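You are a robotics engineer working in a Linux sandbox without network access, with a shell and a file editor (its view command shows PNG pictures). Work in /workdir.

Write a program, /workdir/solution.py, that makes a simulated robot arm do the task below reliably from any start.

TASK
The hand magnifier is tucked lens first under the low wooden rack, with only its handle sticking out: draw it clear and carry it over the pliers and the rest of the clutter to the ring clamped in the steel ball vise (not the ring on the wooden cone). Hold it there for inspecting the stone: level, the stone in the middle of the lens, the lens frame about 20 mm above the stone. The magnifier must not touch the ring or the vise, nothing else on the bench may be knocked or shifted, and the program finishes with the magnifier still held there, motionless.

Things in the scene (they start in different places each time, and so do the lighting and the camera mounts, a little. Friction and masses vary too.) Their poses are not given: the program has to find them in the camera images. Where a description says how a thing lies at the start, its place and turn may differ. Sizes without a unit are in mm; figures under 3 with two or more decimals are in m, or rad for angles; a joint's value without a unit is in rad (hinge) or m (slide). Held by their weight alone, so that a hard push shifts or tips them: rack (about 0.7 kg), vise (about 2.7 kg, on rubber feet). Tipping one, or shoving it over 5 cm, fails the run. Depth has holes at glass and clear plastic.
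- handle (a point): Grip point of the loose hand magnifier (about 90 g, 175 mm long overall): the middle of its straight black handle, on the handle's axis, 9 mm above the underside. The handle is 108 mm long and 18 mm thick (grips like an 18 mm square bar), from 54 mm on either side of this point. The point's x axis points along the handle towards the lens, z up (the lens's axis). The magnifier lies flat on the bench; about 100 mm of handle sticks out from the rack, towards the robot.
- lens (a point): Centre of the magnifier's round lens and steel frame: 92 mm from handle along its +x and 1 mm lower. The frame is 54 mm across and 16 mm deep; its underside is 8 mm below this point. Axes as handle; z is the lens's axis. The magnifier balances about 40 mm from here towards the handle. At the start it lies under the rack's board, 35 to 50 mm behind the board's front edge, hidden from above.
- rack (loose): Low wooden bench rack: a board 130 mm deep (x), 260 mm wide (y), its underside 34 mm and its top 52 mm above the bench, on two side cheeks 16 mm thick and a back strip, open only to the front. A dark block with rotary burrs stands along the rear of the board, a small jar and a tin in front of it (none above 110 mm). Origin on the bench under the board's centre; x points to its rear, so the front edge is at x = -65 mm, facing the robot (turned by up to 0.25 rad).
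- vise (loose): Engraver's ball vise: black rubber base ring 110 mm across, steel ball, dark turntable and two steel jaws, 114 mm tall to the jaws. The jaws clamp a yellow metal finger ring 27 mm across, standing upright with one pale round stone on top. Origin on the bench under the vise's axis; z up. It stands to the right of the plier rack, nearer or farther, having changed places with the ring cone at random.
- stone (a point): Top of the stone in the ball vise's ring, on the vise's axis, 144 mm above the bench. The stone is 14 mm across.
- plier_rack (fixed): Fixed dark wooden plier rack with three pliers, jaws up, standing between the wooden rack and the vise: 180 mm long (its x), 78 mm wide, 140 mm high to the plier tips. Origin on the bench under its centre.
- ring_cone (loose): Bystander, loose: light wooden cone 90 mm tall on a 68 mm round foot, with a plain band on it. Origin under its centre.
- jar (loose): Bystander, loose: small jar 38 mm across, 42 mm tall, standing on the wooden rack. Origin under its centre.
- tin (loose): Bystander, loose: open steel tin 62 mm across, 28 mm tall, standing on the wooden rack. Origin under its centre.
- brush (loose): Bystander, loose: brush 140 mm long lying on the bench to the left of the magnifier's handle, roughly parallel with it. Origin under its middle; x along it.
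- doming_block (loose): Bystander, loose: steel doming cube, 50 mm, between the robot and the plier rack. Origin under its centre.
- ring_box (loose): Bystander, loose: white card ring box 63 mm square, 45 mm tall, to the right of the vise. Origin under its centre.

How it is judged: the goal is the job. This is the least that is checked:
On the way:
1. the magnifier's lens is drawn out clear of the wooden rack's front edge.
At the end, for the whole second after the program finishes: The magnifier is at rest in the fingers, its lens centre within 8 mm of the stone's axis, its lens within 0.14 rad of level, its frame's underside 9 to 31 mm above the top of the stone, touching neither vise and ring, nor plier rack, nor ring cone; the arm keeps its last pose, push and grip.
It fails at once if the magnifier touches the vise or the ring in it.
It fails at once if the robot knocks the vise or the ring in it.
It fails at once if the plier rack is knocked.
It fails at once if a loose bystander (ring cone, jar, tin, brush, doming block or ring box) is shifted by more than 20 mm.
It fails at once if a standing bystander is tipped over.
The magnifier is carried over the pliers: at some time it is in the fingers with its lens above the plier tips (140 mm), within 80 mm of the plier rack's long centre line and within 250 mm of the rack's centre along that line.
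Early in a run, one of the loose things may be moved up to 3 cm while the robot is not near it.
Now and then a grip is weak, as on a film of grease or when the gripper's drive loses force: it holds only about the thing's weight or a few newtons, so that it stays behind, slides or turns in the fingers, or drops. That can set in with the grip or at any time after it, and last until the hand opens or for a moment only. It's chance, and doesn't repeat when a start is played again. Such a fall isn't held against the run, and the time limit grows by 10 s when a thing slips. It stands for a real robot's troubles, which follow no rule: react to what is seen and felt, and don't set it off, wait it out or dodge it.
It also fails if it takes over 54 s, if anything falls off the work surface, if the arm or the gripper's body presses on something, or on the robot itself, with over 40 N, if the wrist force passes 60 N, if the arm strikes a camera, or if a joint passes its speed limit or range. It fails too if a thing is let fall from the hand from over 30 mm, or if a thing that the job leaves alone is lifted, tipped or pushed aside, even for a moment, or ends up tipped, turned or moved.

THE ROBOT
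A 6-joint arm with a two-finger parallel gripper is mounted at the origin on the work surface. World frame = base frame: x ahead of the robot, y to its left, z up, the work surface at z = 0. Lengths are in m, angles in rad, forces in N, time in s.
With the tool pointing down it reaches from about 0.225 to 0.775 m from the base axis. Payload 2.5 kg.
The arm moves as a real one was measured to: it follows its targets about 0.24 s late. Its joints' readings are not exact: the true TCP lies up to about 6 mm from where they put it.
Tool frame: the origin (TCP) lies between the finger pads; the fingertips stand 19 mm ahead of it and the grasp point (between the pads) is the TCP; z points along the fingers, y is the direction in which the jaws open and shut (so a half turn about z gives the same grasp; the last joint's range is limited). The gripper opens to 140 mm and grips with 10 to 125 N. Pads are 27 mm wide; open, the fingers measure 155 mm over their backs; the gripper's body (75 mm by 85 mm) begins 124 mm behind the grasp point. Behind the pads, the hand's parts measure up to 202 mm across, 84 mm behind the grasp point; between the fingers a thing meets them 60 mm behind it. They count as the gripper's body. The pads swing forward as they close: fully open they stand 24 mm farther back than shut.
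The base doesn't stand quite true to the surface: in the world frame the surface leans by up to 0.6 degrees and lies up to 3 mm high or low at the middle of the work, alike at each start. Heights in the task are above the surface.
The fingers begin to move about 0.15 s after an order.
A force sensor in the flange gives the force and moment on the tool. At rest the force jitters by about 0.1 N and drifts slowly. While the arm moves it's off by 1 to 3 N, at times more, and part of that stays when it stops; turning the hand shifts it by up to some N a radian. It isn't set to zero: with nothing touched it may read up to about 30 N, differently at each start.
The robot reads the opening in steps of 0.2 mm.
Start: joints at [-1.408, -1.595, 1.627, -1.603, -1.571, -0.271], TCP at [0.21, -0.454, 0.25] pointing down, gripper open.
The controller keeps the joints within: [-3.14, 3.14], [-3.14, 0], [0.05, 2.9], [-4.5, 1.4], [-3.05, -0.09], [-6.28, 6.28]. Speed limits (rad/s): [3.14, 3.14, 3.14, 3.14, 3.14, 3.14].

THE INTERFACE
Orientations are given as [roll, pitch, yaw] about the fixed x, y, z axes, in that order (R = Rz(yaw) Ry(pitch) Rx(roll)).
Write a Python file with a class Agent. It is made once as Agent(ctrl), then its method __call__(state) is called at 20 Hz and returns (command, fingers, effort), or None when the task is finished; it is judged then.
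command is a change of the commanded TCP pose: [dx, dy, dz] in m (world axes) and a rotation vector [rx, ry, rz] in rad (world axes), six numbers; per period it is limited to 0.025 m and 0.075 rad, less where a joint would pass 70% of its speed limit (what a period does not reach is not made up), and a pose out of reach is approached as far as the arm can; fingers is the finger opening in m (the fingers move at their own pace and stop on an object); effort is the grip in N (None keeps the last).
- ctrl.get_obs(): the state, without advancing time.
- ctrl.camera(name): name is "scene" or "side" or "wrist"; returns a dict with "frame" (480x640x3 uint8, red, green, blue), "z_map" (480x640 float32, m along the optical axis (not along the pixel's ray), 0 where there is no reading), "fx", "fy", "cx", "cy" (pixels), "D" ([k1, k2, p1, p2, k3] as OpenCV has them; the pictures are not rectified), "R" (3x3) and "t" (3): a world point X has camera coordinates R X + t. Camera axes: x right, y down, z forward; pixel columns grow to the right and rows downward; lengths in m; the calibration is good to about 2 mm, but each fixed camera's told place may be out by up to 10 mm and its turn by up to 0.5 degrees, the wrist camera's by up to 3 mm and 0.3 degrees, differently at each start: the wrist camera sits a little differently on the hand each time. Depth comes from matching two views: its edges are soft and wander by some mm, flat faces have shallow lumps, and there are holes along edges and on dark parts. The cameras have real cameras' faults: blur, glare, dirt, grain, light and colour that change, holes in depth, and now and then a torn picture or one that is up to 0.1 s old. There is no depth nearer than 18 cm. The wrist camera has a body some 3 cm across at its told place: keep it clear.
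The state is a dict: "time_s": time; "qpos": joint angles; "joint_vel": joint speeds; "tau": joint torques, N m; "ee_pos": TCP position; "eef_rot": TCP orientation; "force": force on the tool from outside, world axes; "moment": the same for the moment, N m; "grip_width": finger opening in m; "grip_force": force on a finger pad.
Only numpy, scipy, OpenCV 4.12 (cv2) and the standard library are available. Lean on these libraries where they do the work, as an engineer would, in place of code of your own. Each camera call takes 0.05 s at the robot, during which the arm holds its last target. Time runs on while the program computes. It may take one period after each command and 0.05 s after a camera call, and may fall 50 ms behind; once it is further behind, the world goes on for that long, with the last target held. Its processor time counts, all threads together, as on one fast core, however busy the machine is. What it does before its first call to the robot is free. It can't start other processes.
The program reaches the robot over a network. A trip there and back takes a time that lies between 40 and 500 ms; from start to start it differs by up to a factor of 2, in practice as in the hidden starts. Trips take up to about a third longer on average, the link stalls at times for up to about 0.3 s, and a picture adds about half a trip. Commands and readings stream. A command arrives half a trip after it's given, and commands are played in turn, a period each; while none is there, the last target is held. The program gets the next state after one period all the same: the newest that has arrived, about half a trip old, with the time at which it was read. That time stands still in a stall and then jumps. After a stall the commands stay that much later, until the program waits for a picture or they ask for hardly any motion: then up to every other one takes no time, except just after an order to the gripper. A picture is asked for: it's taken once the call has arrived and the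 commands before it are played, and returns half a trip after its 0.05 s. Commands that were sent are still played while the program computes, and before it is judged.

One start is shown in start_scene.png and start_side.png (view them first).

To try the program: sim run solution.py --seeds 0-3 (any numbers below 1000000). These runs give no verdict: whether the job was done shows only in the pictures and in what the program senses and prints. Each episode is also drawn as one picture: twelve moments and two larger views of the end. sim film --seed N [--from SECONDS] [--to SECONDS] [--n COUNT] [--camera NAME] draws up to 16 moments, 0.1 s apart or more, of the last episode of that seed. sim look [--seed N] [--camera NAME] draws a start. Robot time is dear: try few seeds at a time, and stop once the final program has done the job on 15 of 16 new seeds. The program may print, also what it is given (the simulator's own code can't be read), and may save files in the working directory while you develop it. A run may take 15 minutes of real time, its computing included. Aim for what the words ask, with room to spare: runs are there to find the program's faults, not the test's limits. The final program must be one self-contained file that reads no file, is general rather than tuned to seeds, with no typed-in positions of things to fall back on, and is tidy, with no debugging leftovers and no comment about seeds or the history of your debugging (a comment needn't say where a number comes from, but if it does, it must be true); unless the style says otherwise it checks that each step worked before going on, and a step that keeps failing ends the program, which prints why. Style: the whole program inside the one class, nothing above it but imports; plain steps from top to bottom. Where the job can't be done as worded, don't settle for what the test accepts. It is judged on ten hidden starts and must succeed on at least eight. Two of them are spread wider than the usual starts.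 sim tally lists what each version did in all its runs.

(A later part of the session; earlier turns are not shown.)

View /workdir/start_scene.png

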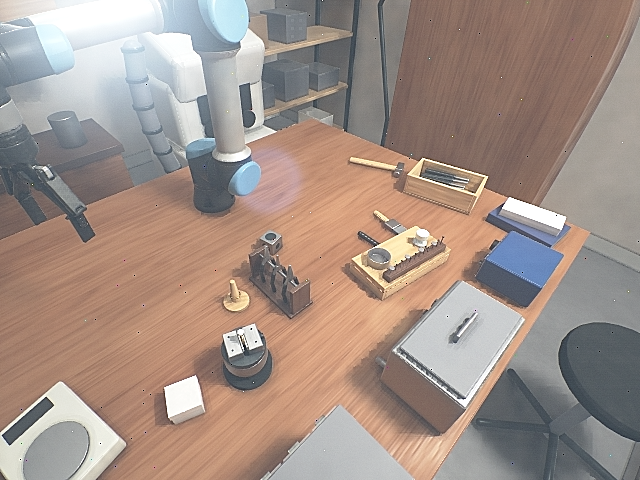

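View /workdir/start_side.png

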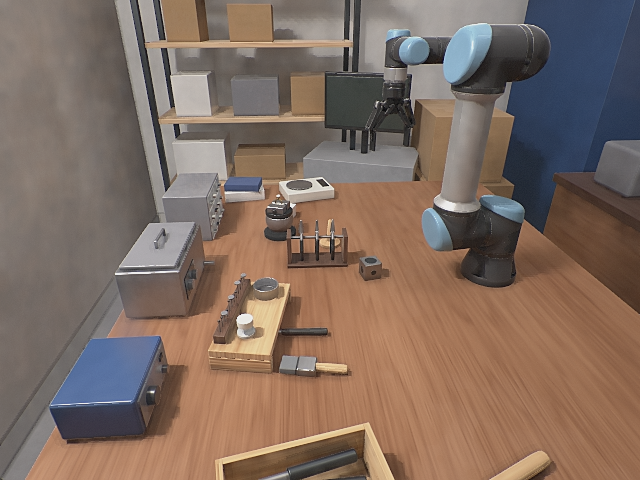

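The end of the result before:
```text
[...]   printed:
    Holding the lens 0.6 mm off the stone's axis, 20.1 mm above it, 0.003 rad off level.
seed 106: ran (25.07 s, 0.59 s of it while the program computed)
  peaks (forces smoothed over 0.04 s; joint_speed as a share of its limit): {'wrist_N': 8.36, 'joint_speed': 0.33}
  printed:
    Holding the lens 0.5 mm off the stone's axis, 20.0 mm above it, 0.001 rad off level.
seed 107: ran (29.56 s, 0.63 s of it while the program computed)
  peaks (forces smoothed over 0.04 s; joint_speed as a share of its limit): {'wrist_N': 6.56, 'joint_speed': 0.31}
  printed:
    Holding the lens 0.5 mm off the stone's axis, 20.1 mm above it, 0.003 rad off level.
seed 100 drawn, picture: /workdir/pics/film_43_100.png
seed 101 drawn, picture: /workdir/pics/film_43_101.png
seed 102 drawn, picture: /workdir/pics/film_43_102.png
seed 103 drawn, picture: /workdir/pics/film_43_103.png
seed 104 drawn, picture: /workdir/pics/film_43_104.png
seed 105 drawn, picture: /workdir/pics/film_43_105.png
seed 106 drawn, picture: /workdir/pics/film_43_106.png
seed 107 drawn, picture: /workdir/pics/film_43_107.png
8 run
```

```bash
cd /workdir; sim run solution.py --seeds 108-115 | grep -v drawn; python3 - <<'E'
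import cv2,glob,numpy as np
W=[];S=[]
for s in range(100,116):
    im=cv2.imread(glob.glob('pics/film_*_%d.png'%s)[0])
    w=np.hstack([im[740:960,200:430],im[780:1000,790:1030]]); cv2.putText(w,str(s),(3,18),0,.6,(0,255,0),2); W.append(w)
    S.append(cv2.resize(np.hstack([im[65:205,45:215],im[515:655,945:1115]]),None,fx=1.5,fy=1.5))
for T,o in((W,'a.png'),(S,'b.png')): cv2.imwrite(o,np.vstack([np.hstack(T[i:i+4]) for i in range(0,16,4)]))
E
sim film --seed 104 --from 7 --to 19 --n 12 --camera wrist; sim film --seed 107 --from 7 --to 19 --n 12 --camera wrist
```

View /workdir/a.png

View /workdir/b.png

```text
seed 108: ran (23.93 s, 0.53 s of it while the program computed)
  peaks (forces smoothed over 0.04 s; joint_speed as a share of its limit): {'wrist_N': 6.82, 'joint_speed': 0.32}
  printed:
    Holding the lens 0.5 mm off the stone's axis, 20.1 mm above it, 0.003 rad off level.
seed 109: ran (25.02 s, 0.52 s of it while the program computed)
  peaks (forces smoothed over 0.04 s; joint_speed as a share of its limit): {'wrist_N': 10.71, 'joint_speed': 0.31}
  printed:
    Holding the lens 0.4 mm off the stone's axis, 20.2 mm above it, 0.002 rad off level.
seed 110: ran (28.91 s, 0.58 s of it while the program computed)
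  peaks (forces smoothed over 0.04 s; joint_speed as a share of its limit): {'wrist_N': 10.11, 'joint_speed': 0.34}
  printed:
    Gripping again: the fingers did not close firmly on the handle.
    Holding the lens 0.7 mm off the stone's axis, 20.1 mm above it, 0.005 rad off level.
seed 111: ran (23.97 s, 0.65 s of it while the program computed)
  peaks (forces smoothed over 0.04 s; joint_speed as a share of its limit): {'wrist_N': 12.5, 'joint_speed': 0.35}
  printed:
    Holding the lens 0.8 mm off the stone's axis, 20.1 mm above it, 0.002 rad off level.
seed 112: ran (24.86 s, 0.7 s of it while the program computed)
  peaks (forces smoothed over 0.04 s; joint_speed as a share of its limit): {'wrist_N': 9.19, 'joint_speed': 0.36}
  printed:
    Holding the lens 0.6 mm off the stone's axis, 20.1 mm above it, 0.004 rad off level.
seed 113: ran (24.02 s, 0.57 s of it while the program computed)
  peaks (forces smoothed over 0.04 s; joint_speed as a share of its limit): {'wrist_N': 10.95, 'joint_speed': 0.35}
  printed:
    Holding the lens 0.6 mm off the stone's axis, 20.0 mm above it, 0.005 rad off level.
seed 114: ran (24.65 s, 0.54 s of it while the program computed)
  peaks (forces smoothed over 0.04 s; joint_speed as a share of its limit): {'wrist_N': 10.65, 'joint_speed': 0.36}
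  printed:
    Holding the lens 0.6 mm off the stone's axis, 20.0 mm above it, 0.003 rad off level.
seed 115: ran (24.21 s, 0.5 s of it while the program computed)
  peaks (forces smoothed over 0.04 s; joint_speed as a share of its limit): {'wrist_N': 10.27, 'joint_speed': 0.31}
  printed:
    Holding the lens 0.7 mm off the stone's axis, 20.1 mm above it, 0.002 rad off level.
8 run
picture: /workdir/pics/part_2_104.png
picture: /workdir/pics/part_3_107.png
```

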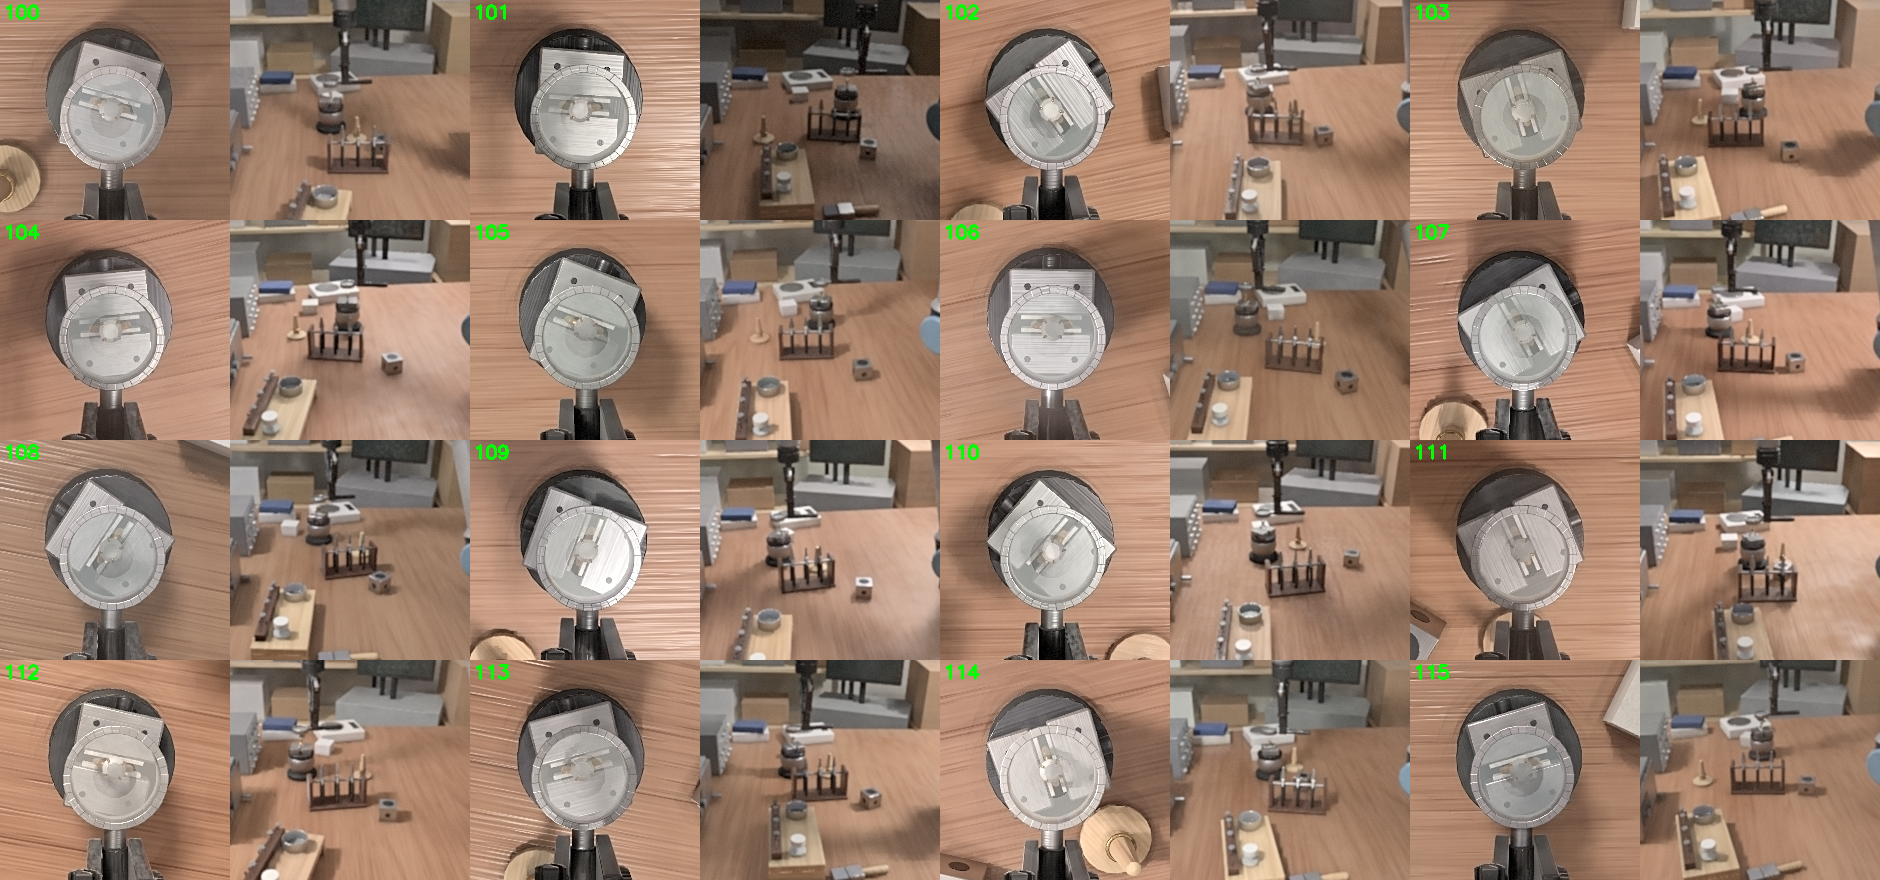

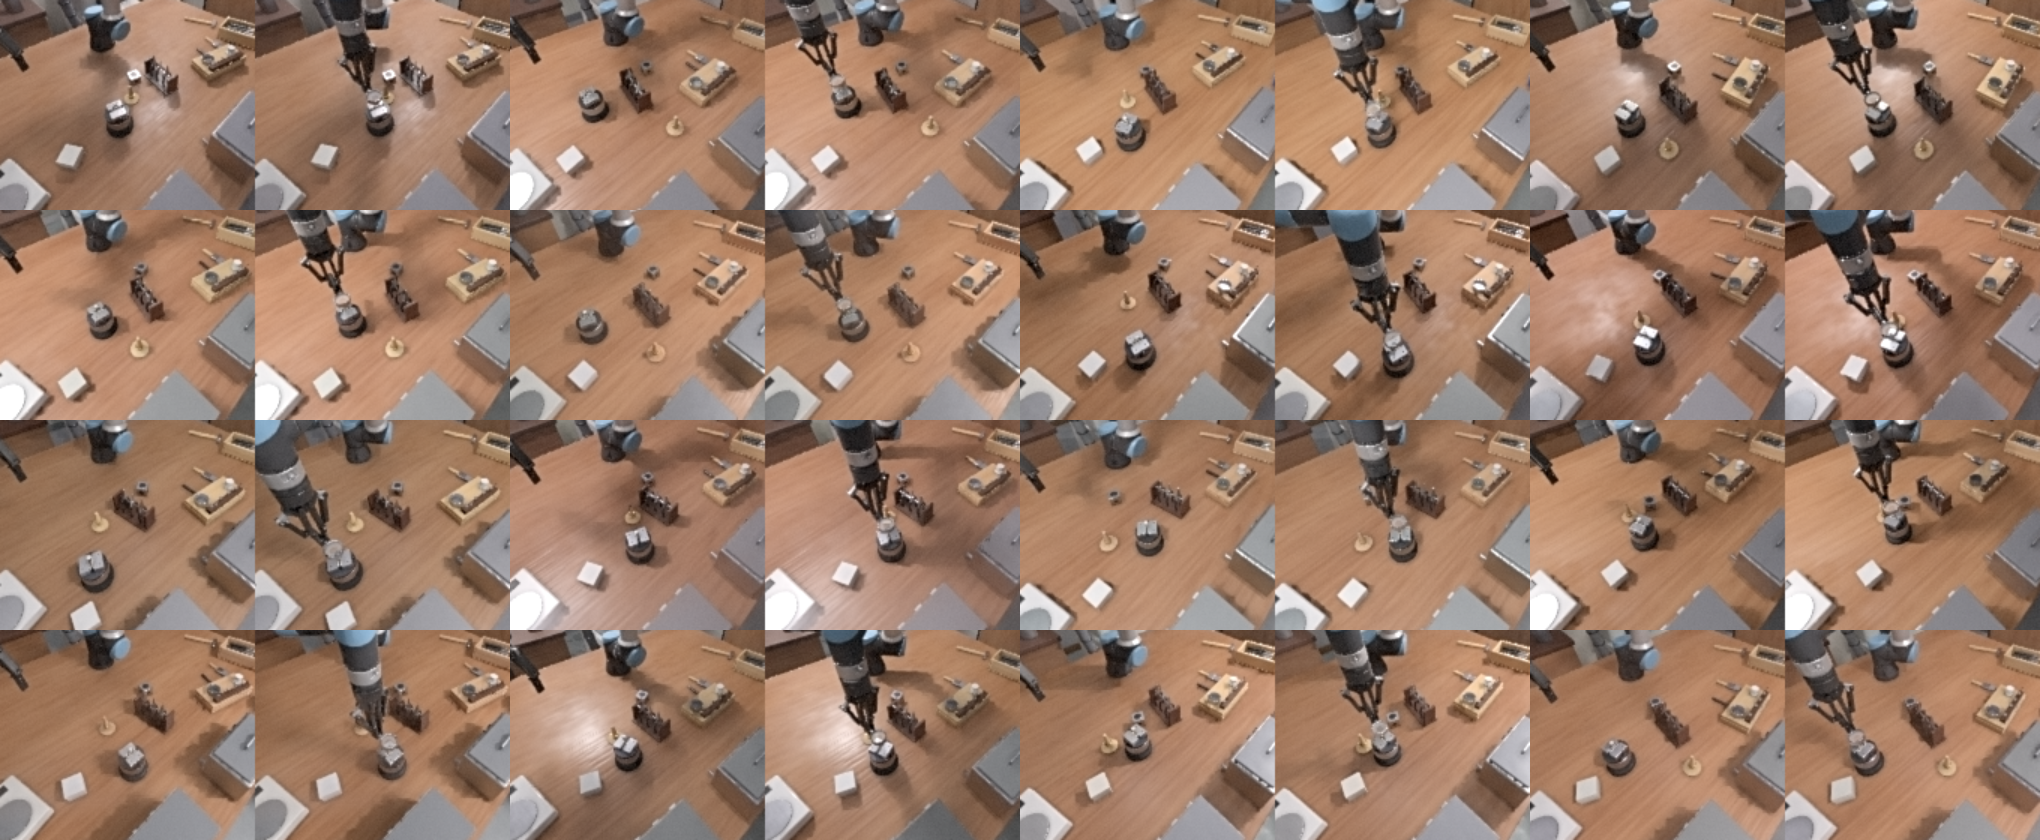

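```bash
cd /workdir; python3 - <<'E'
import cv2,glob,numpy as np
for s in range(100,116):
    im=cv2.imread(glob.glob('pics/film_*_%d.png'%s)[0])
T=[]
for s in (100,103,106,108,112,113,114,115):
    im=cv2.imread(glob.glob('pics/film_*_%d.png'%s)[0])
    r=[]
    for k in (0,3,7,11):
        t=cv2.resize(im[225*(k//4)+120:225*(k//4)+200,300*(k%4)+80:300*(k%4)+160],None,fx=3,fy=3); t[::40]=255; t[:,::40]=255; r.append(t)
    r=np.hstack(r); cv2.putText(r,str(s),(3,18),0,.6,(0,255,0),2); T.append(r)
cv2.imwrite('a.png',np.vstack([np.hstack(T[i:i+2]) for i in range(0,8,2)]))
cv2.imwrite('b.png',np.vstack([cv2.imread('pics/part_2_104.png'),cv2.imread('pics/part_3_107.png')]))
E
sim tally | tail -15
```

View /workdir/a.png

View /workdir/b.png

```text
version 1, probe.py: 2 runs, on seeds 0-1; peak wrist force 1 N, highest fall 0 mm, largest shift of a thing to be left alone 0 mm
version 2, base.py: 2 runs, on seeds 0,5; peak wrist force 5 N, highest fall 0 mm, largest shift of a thing to be left alone 0 mm
version 3, dev.py: 4 runs, on seeds 0-3; peak wrist force 11 N, highest fall 0 mm, largest shift of a thing to be left alone 0 mm
version 4, dev.py: 10 runs, on seeds 0-9; peak wrist force 12 N, highest fall 0 mm, largest shift of a thing to be left alone 0 mm
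version 5, devi.py: 6 runs, on seeds 0-5; peak wrist force 12 N, highest fall 183 mm, largest shift of a thing to be left alone 0 mm
version 6, devi.py: 4 runs, on seeds 0-2,4; peak wrist force 61 N, highest fall 179 mm, largest shift of a thing to be left alone 0 mm
version 7, devi.py: 3 runs, on seeds 0-2; peak wrist force 32 N, highest fall 126 mm, largest shift of a thing to be left alone 0 mm
version 8, devi.py: 4 runs, on seeds 0-1,3,5; peak wrist force 21 N, highest fall 3 mm, largest shift of a thing to be left alone 0 mm
version 9, solution.py as it stands: 16 runs, on seeds 100-115; peak wrist force 12 N, highest fall 0 mm, largest shift of a thing to be left alone 0 mm
```

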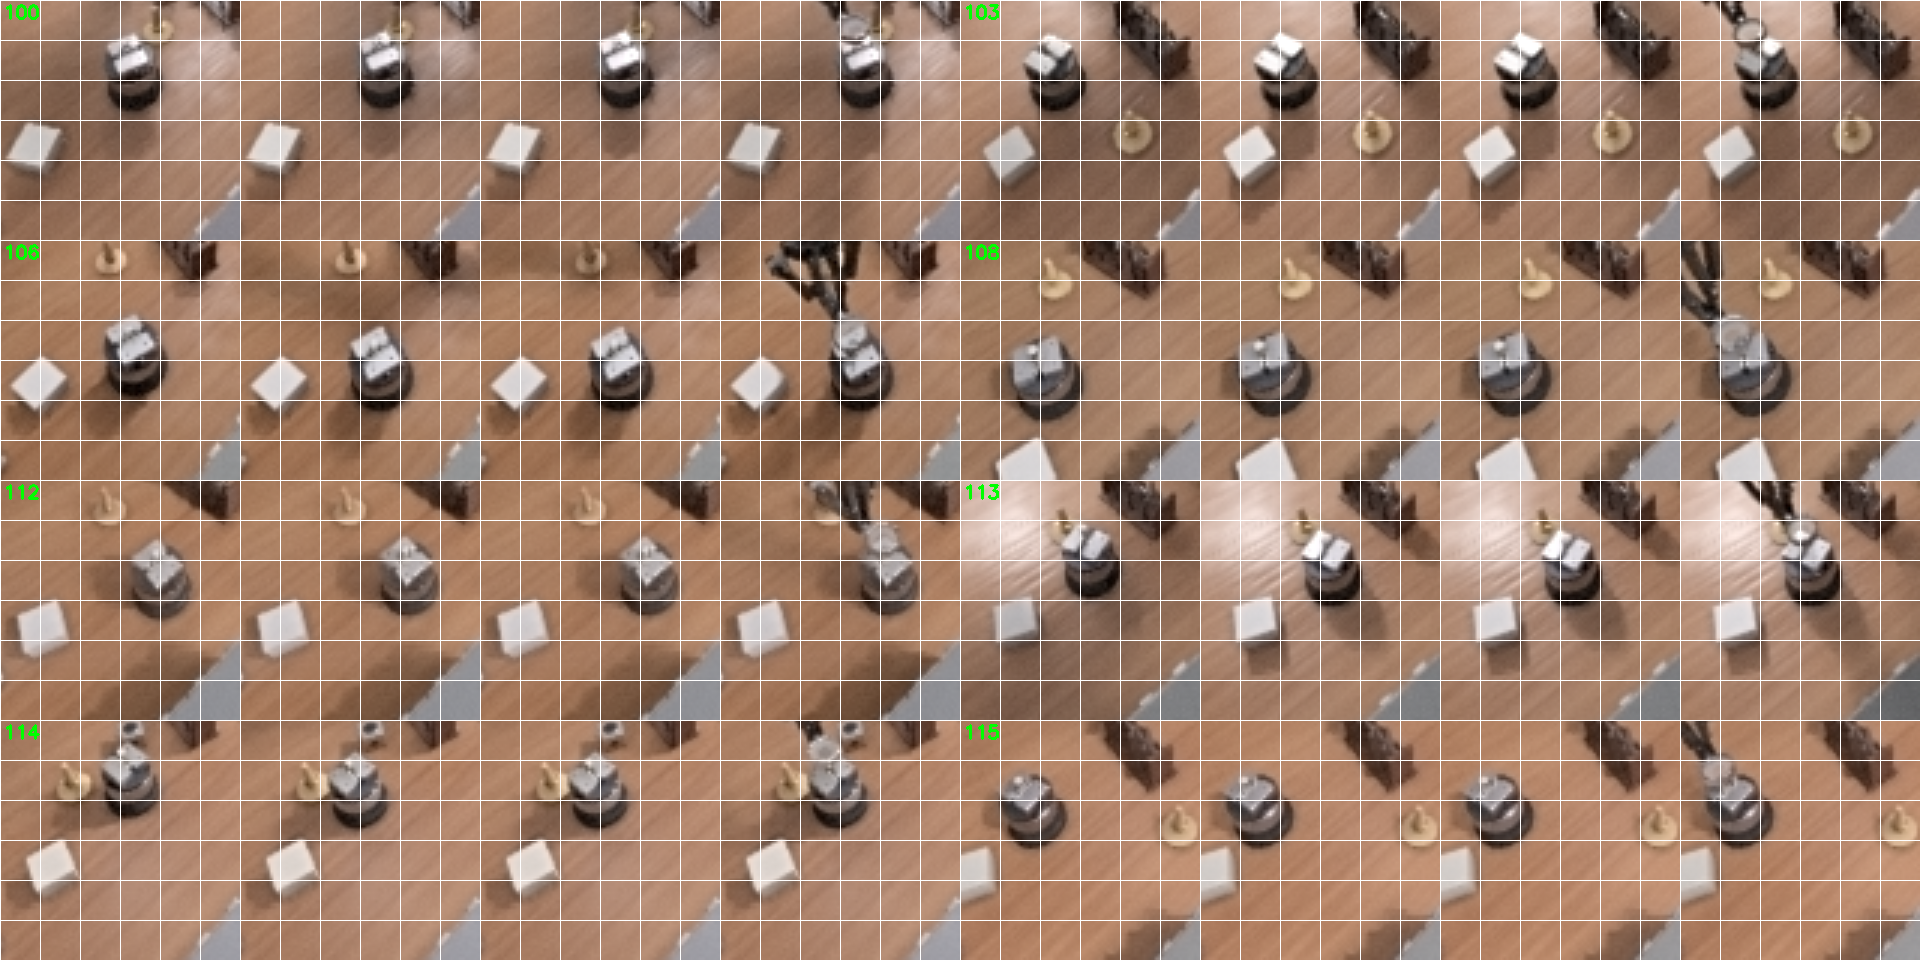

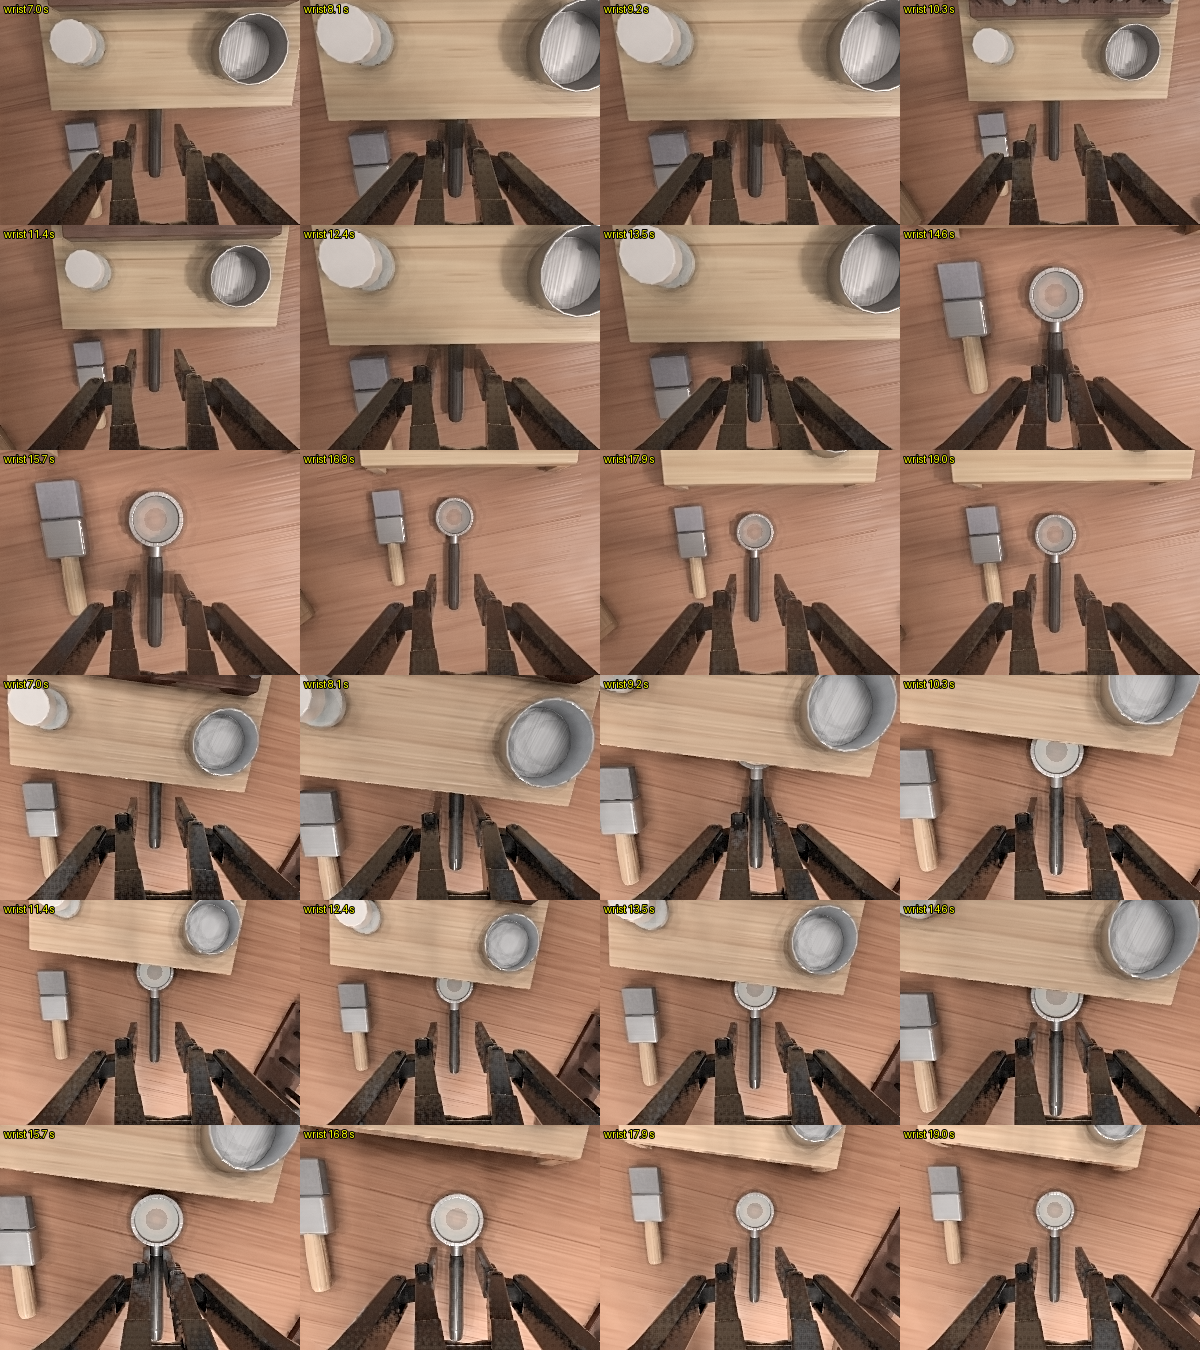

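```bash
cd /workdir; cat solution.py wrap.py > dev.py; cat >> dev.py <<'E'
def inject(s,r):
    if 7.6<s.state['time_s']<10.2: s.p(s.state['ee_pos'],s.state['force'].round(1),round(s.state['grip_force']))
    return r
Agent.inject=inject
E
sim run dev.py --seeds 107 | grep -v 'held ('
```

```text
seed 107: ran (29.2 s, 0.45 s of it while the program computed)
  peaks (forces smoothed over 0.04 s; joint_speed as a share of its limit): {'wrist_N': 8.94, 'joint_speed': 0.31}
  printed:
    tag 01717
      fit 0.88 (0.605 -0.310) 0.0;  fit 0.86 (0.670 0.215) 0.1;  fit 0.71 (0.510 -0.070) -0.1;4.53   mag [0.6462 0.1987 0.0126] [0.9682 0.2497 0.0179] clr -0.074 0.016
    5.87   mag [0.6458 0.1975 0.0123] [0.9679 0.2508 0.0173] clr -0.073 0.016
    7.62 [0.5719 0.1784 0.0264] [0.6 5.9 1.5] 0
    7.67 [0.5719 0.1784 0.0258] [0.6 6.5 1.4] 0
    7.72 [0.5719 0.1784 0.0255] [1.2 6.6 2.2] 0
    7.78 [0.5719 0.1784 0.0253] [1.1 6.7 2.3] 0
    7.83 [0.5719 0.1784 0.0252] [1.2 6.5 2.3] 0
    7.88 [0.572  0.1784 0.0251] [1.2 7.1 2.2] 0
    7.92 [0.572  0.1784 0.0251] [1.1 6.7 2.5] 0
    7.97 [0.572  0.1784 0.025 ] [1.4 6.5 2.5] 0
    8.03 [0.572  0.1784 0.025 ] [1.4 6.4 2.7] 0
    8.07 [0.572  0.1784 0.025 ] [1.1 6.7 2.3] 0
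    8.12 [0.5721 0.1784 0.0252] [2.8 5.7 6.7] 56
    8.18 [0.5722 0.1785 0.0253] [0.5 6.  6.4] 61
    8.22 [0.5722 0.1785 0.0253] [0.6 6.2 6.5] 61
    8.27 [0.5722 0.1785 0.0253] [0.5 6.5 6.8] 61
    8.32 [0.5722 0.1785 0.0253] [0.8 6.1 6.7] 61
    8.38 [0.5722 0.1785 0.0253] [1.2 6.  2.7] 46
    8.43 [0.572  0.1784 0.0251] [0.6 6.1 3.2] 10
    8.47 [0.572  0.1784 0.025 ] [0.7 6.2 3.7] 6
    8.53 [0.572  0.1784 0.025 ] [0.9 6.1 3.3] 6
    8.57 [0.572  0.1784 0.025 ] [0.8 6.5 3.3] 6
    8.62 [0.572  0.1784 0.025 ] [0.5 6.4 3.2] 6
    8.68 [0.572  0.1784 0.025 ] [0.8 6.4 3.5] 6
    8.72 [0.572  0.1784 0.025 ] [0.5 6.3 3.3] 6
    8.78 [0.572  0.1784 0.025 ] [0.8 6.3 3.3] 6
    8.82 [0.572  0.1784 0.025 ] [0.9 6.2 3.3] 6
    8.88 [0.572  0.1784 0.025 ] [0.7 6.1 3.5] 6
    8.93 [0.572  0.1784 0.025 ] [0.8 5.5 3.2] 0
    8.97 [0.572  0.1784 0.025 ] [0.9 6.  3.1] 0
    9.03 [0.572  0.1784 0.025 ] [0.6 6.  2.8] 0
    9.07 [0.572  0.1784 0.025 ] [0.5 6.3 3. ] 0
    9.12 [0.572  0.1784 0.025 ] [0.6 6.4 3.1] 0
    9.18 [0.572  0.1784 0.025 ] [0.7 6.2 3. ] 0
    9.22 [0.572  0.1784 0.025 ] [0.9 5.9 2.6] 0
    9.28 [0.572  0.1784 0.025 ] [0.7 6.1 2.8] 0
    9.32 [0.572  0.1784 0.025 ] [0.7 6.  2.8] 0
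    9.38 [0.572  0.1784 0.025 ] [0.7 6.4 2.6] 0
    9.43 [0.572  0.1784 0.025 ] [0.9 6.5 2.6] 0
    9.47 [0.5719 0.1784 0.0251] [1.1 6.6 2.4] 0
    9.53 [0.5718 0.1784 0.0257] [1.2 6.3 1.4] 0
    9.57 [0.5718 0.1784 0.0271] [0.5 5.8 0.3] 0
    9.62 [0.5717 0.1784 0.0302] [1.5 6.9 1.3] 0
    9.68 [0.5716 0.1784 0.0359] [ 0.5  6.1 -0.3] 0
    9.72 [0.5716 0.1784 0.0428] [0.3 6.5 0.7] 0
    9.78 [0.5716 0.1785 0.0512] [0.4 6.5 0.9] 0
    9.82 [0.5717 0.1785 0.0606] [0.6 6.4 1.4] 0
    9.88 [0.5717 0.1785 0.0707] [0.4 6.5 1. ] 0
    9.93 [0.5717 0.1785 0.0807] [0.3 6.2 2.3] 0
    9.97 [0.5717 0.1785 0.0901] [0.8 6.4 2.3] 0
    10.03 [0.5716 0.1786 0.0982] [0.3 6.3 2.6] 0
    10.07 [0.5714 0.1786 0.1046] [0.9 6.7 1.5] 0
    10.12 [0.5711 0.1785 0.1094] [0.8 5.8 1.5] 0
    10.18 [0.5709 0.1785 0.1128] [1.2 6.1 1.8] 0
    10.52   mag [0.6458 0.1968 0.0123] [0.9683 0.2493 0.0173] clr -0.073 0.016
    13.04    w/f [ 0.0146 61.068 ]
    16.89   mag [0.5385 0.1693 0.0109] [0.967  0.2541 0.0167] clr inf 0.044
    17.95   mag [0.5392 0.1691 0.0108] [0.967 0.254 0.017] clr 0.034 0.044
    25.80   stone [ 0.5893 -0.3299  0.1469]
    25.80   stone [ 0.5895 -0.3299  0.1469]
    Holding the lens 0.5 mm off the stone's axis, 20.1 mm above it, 0.003 rad off level.
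seed 107 drawn, picture: /workdir/pics/film_52_107.png
1 run
```

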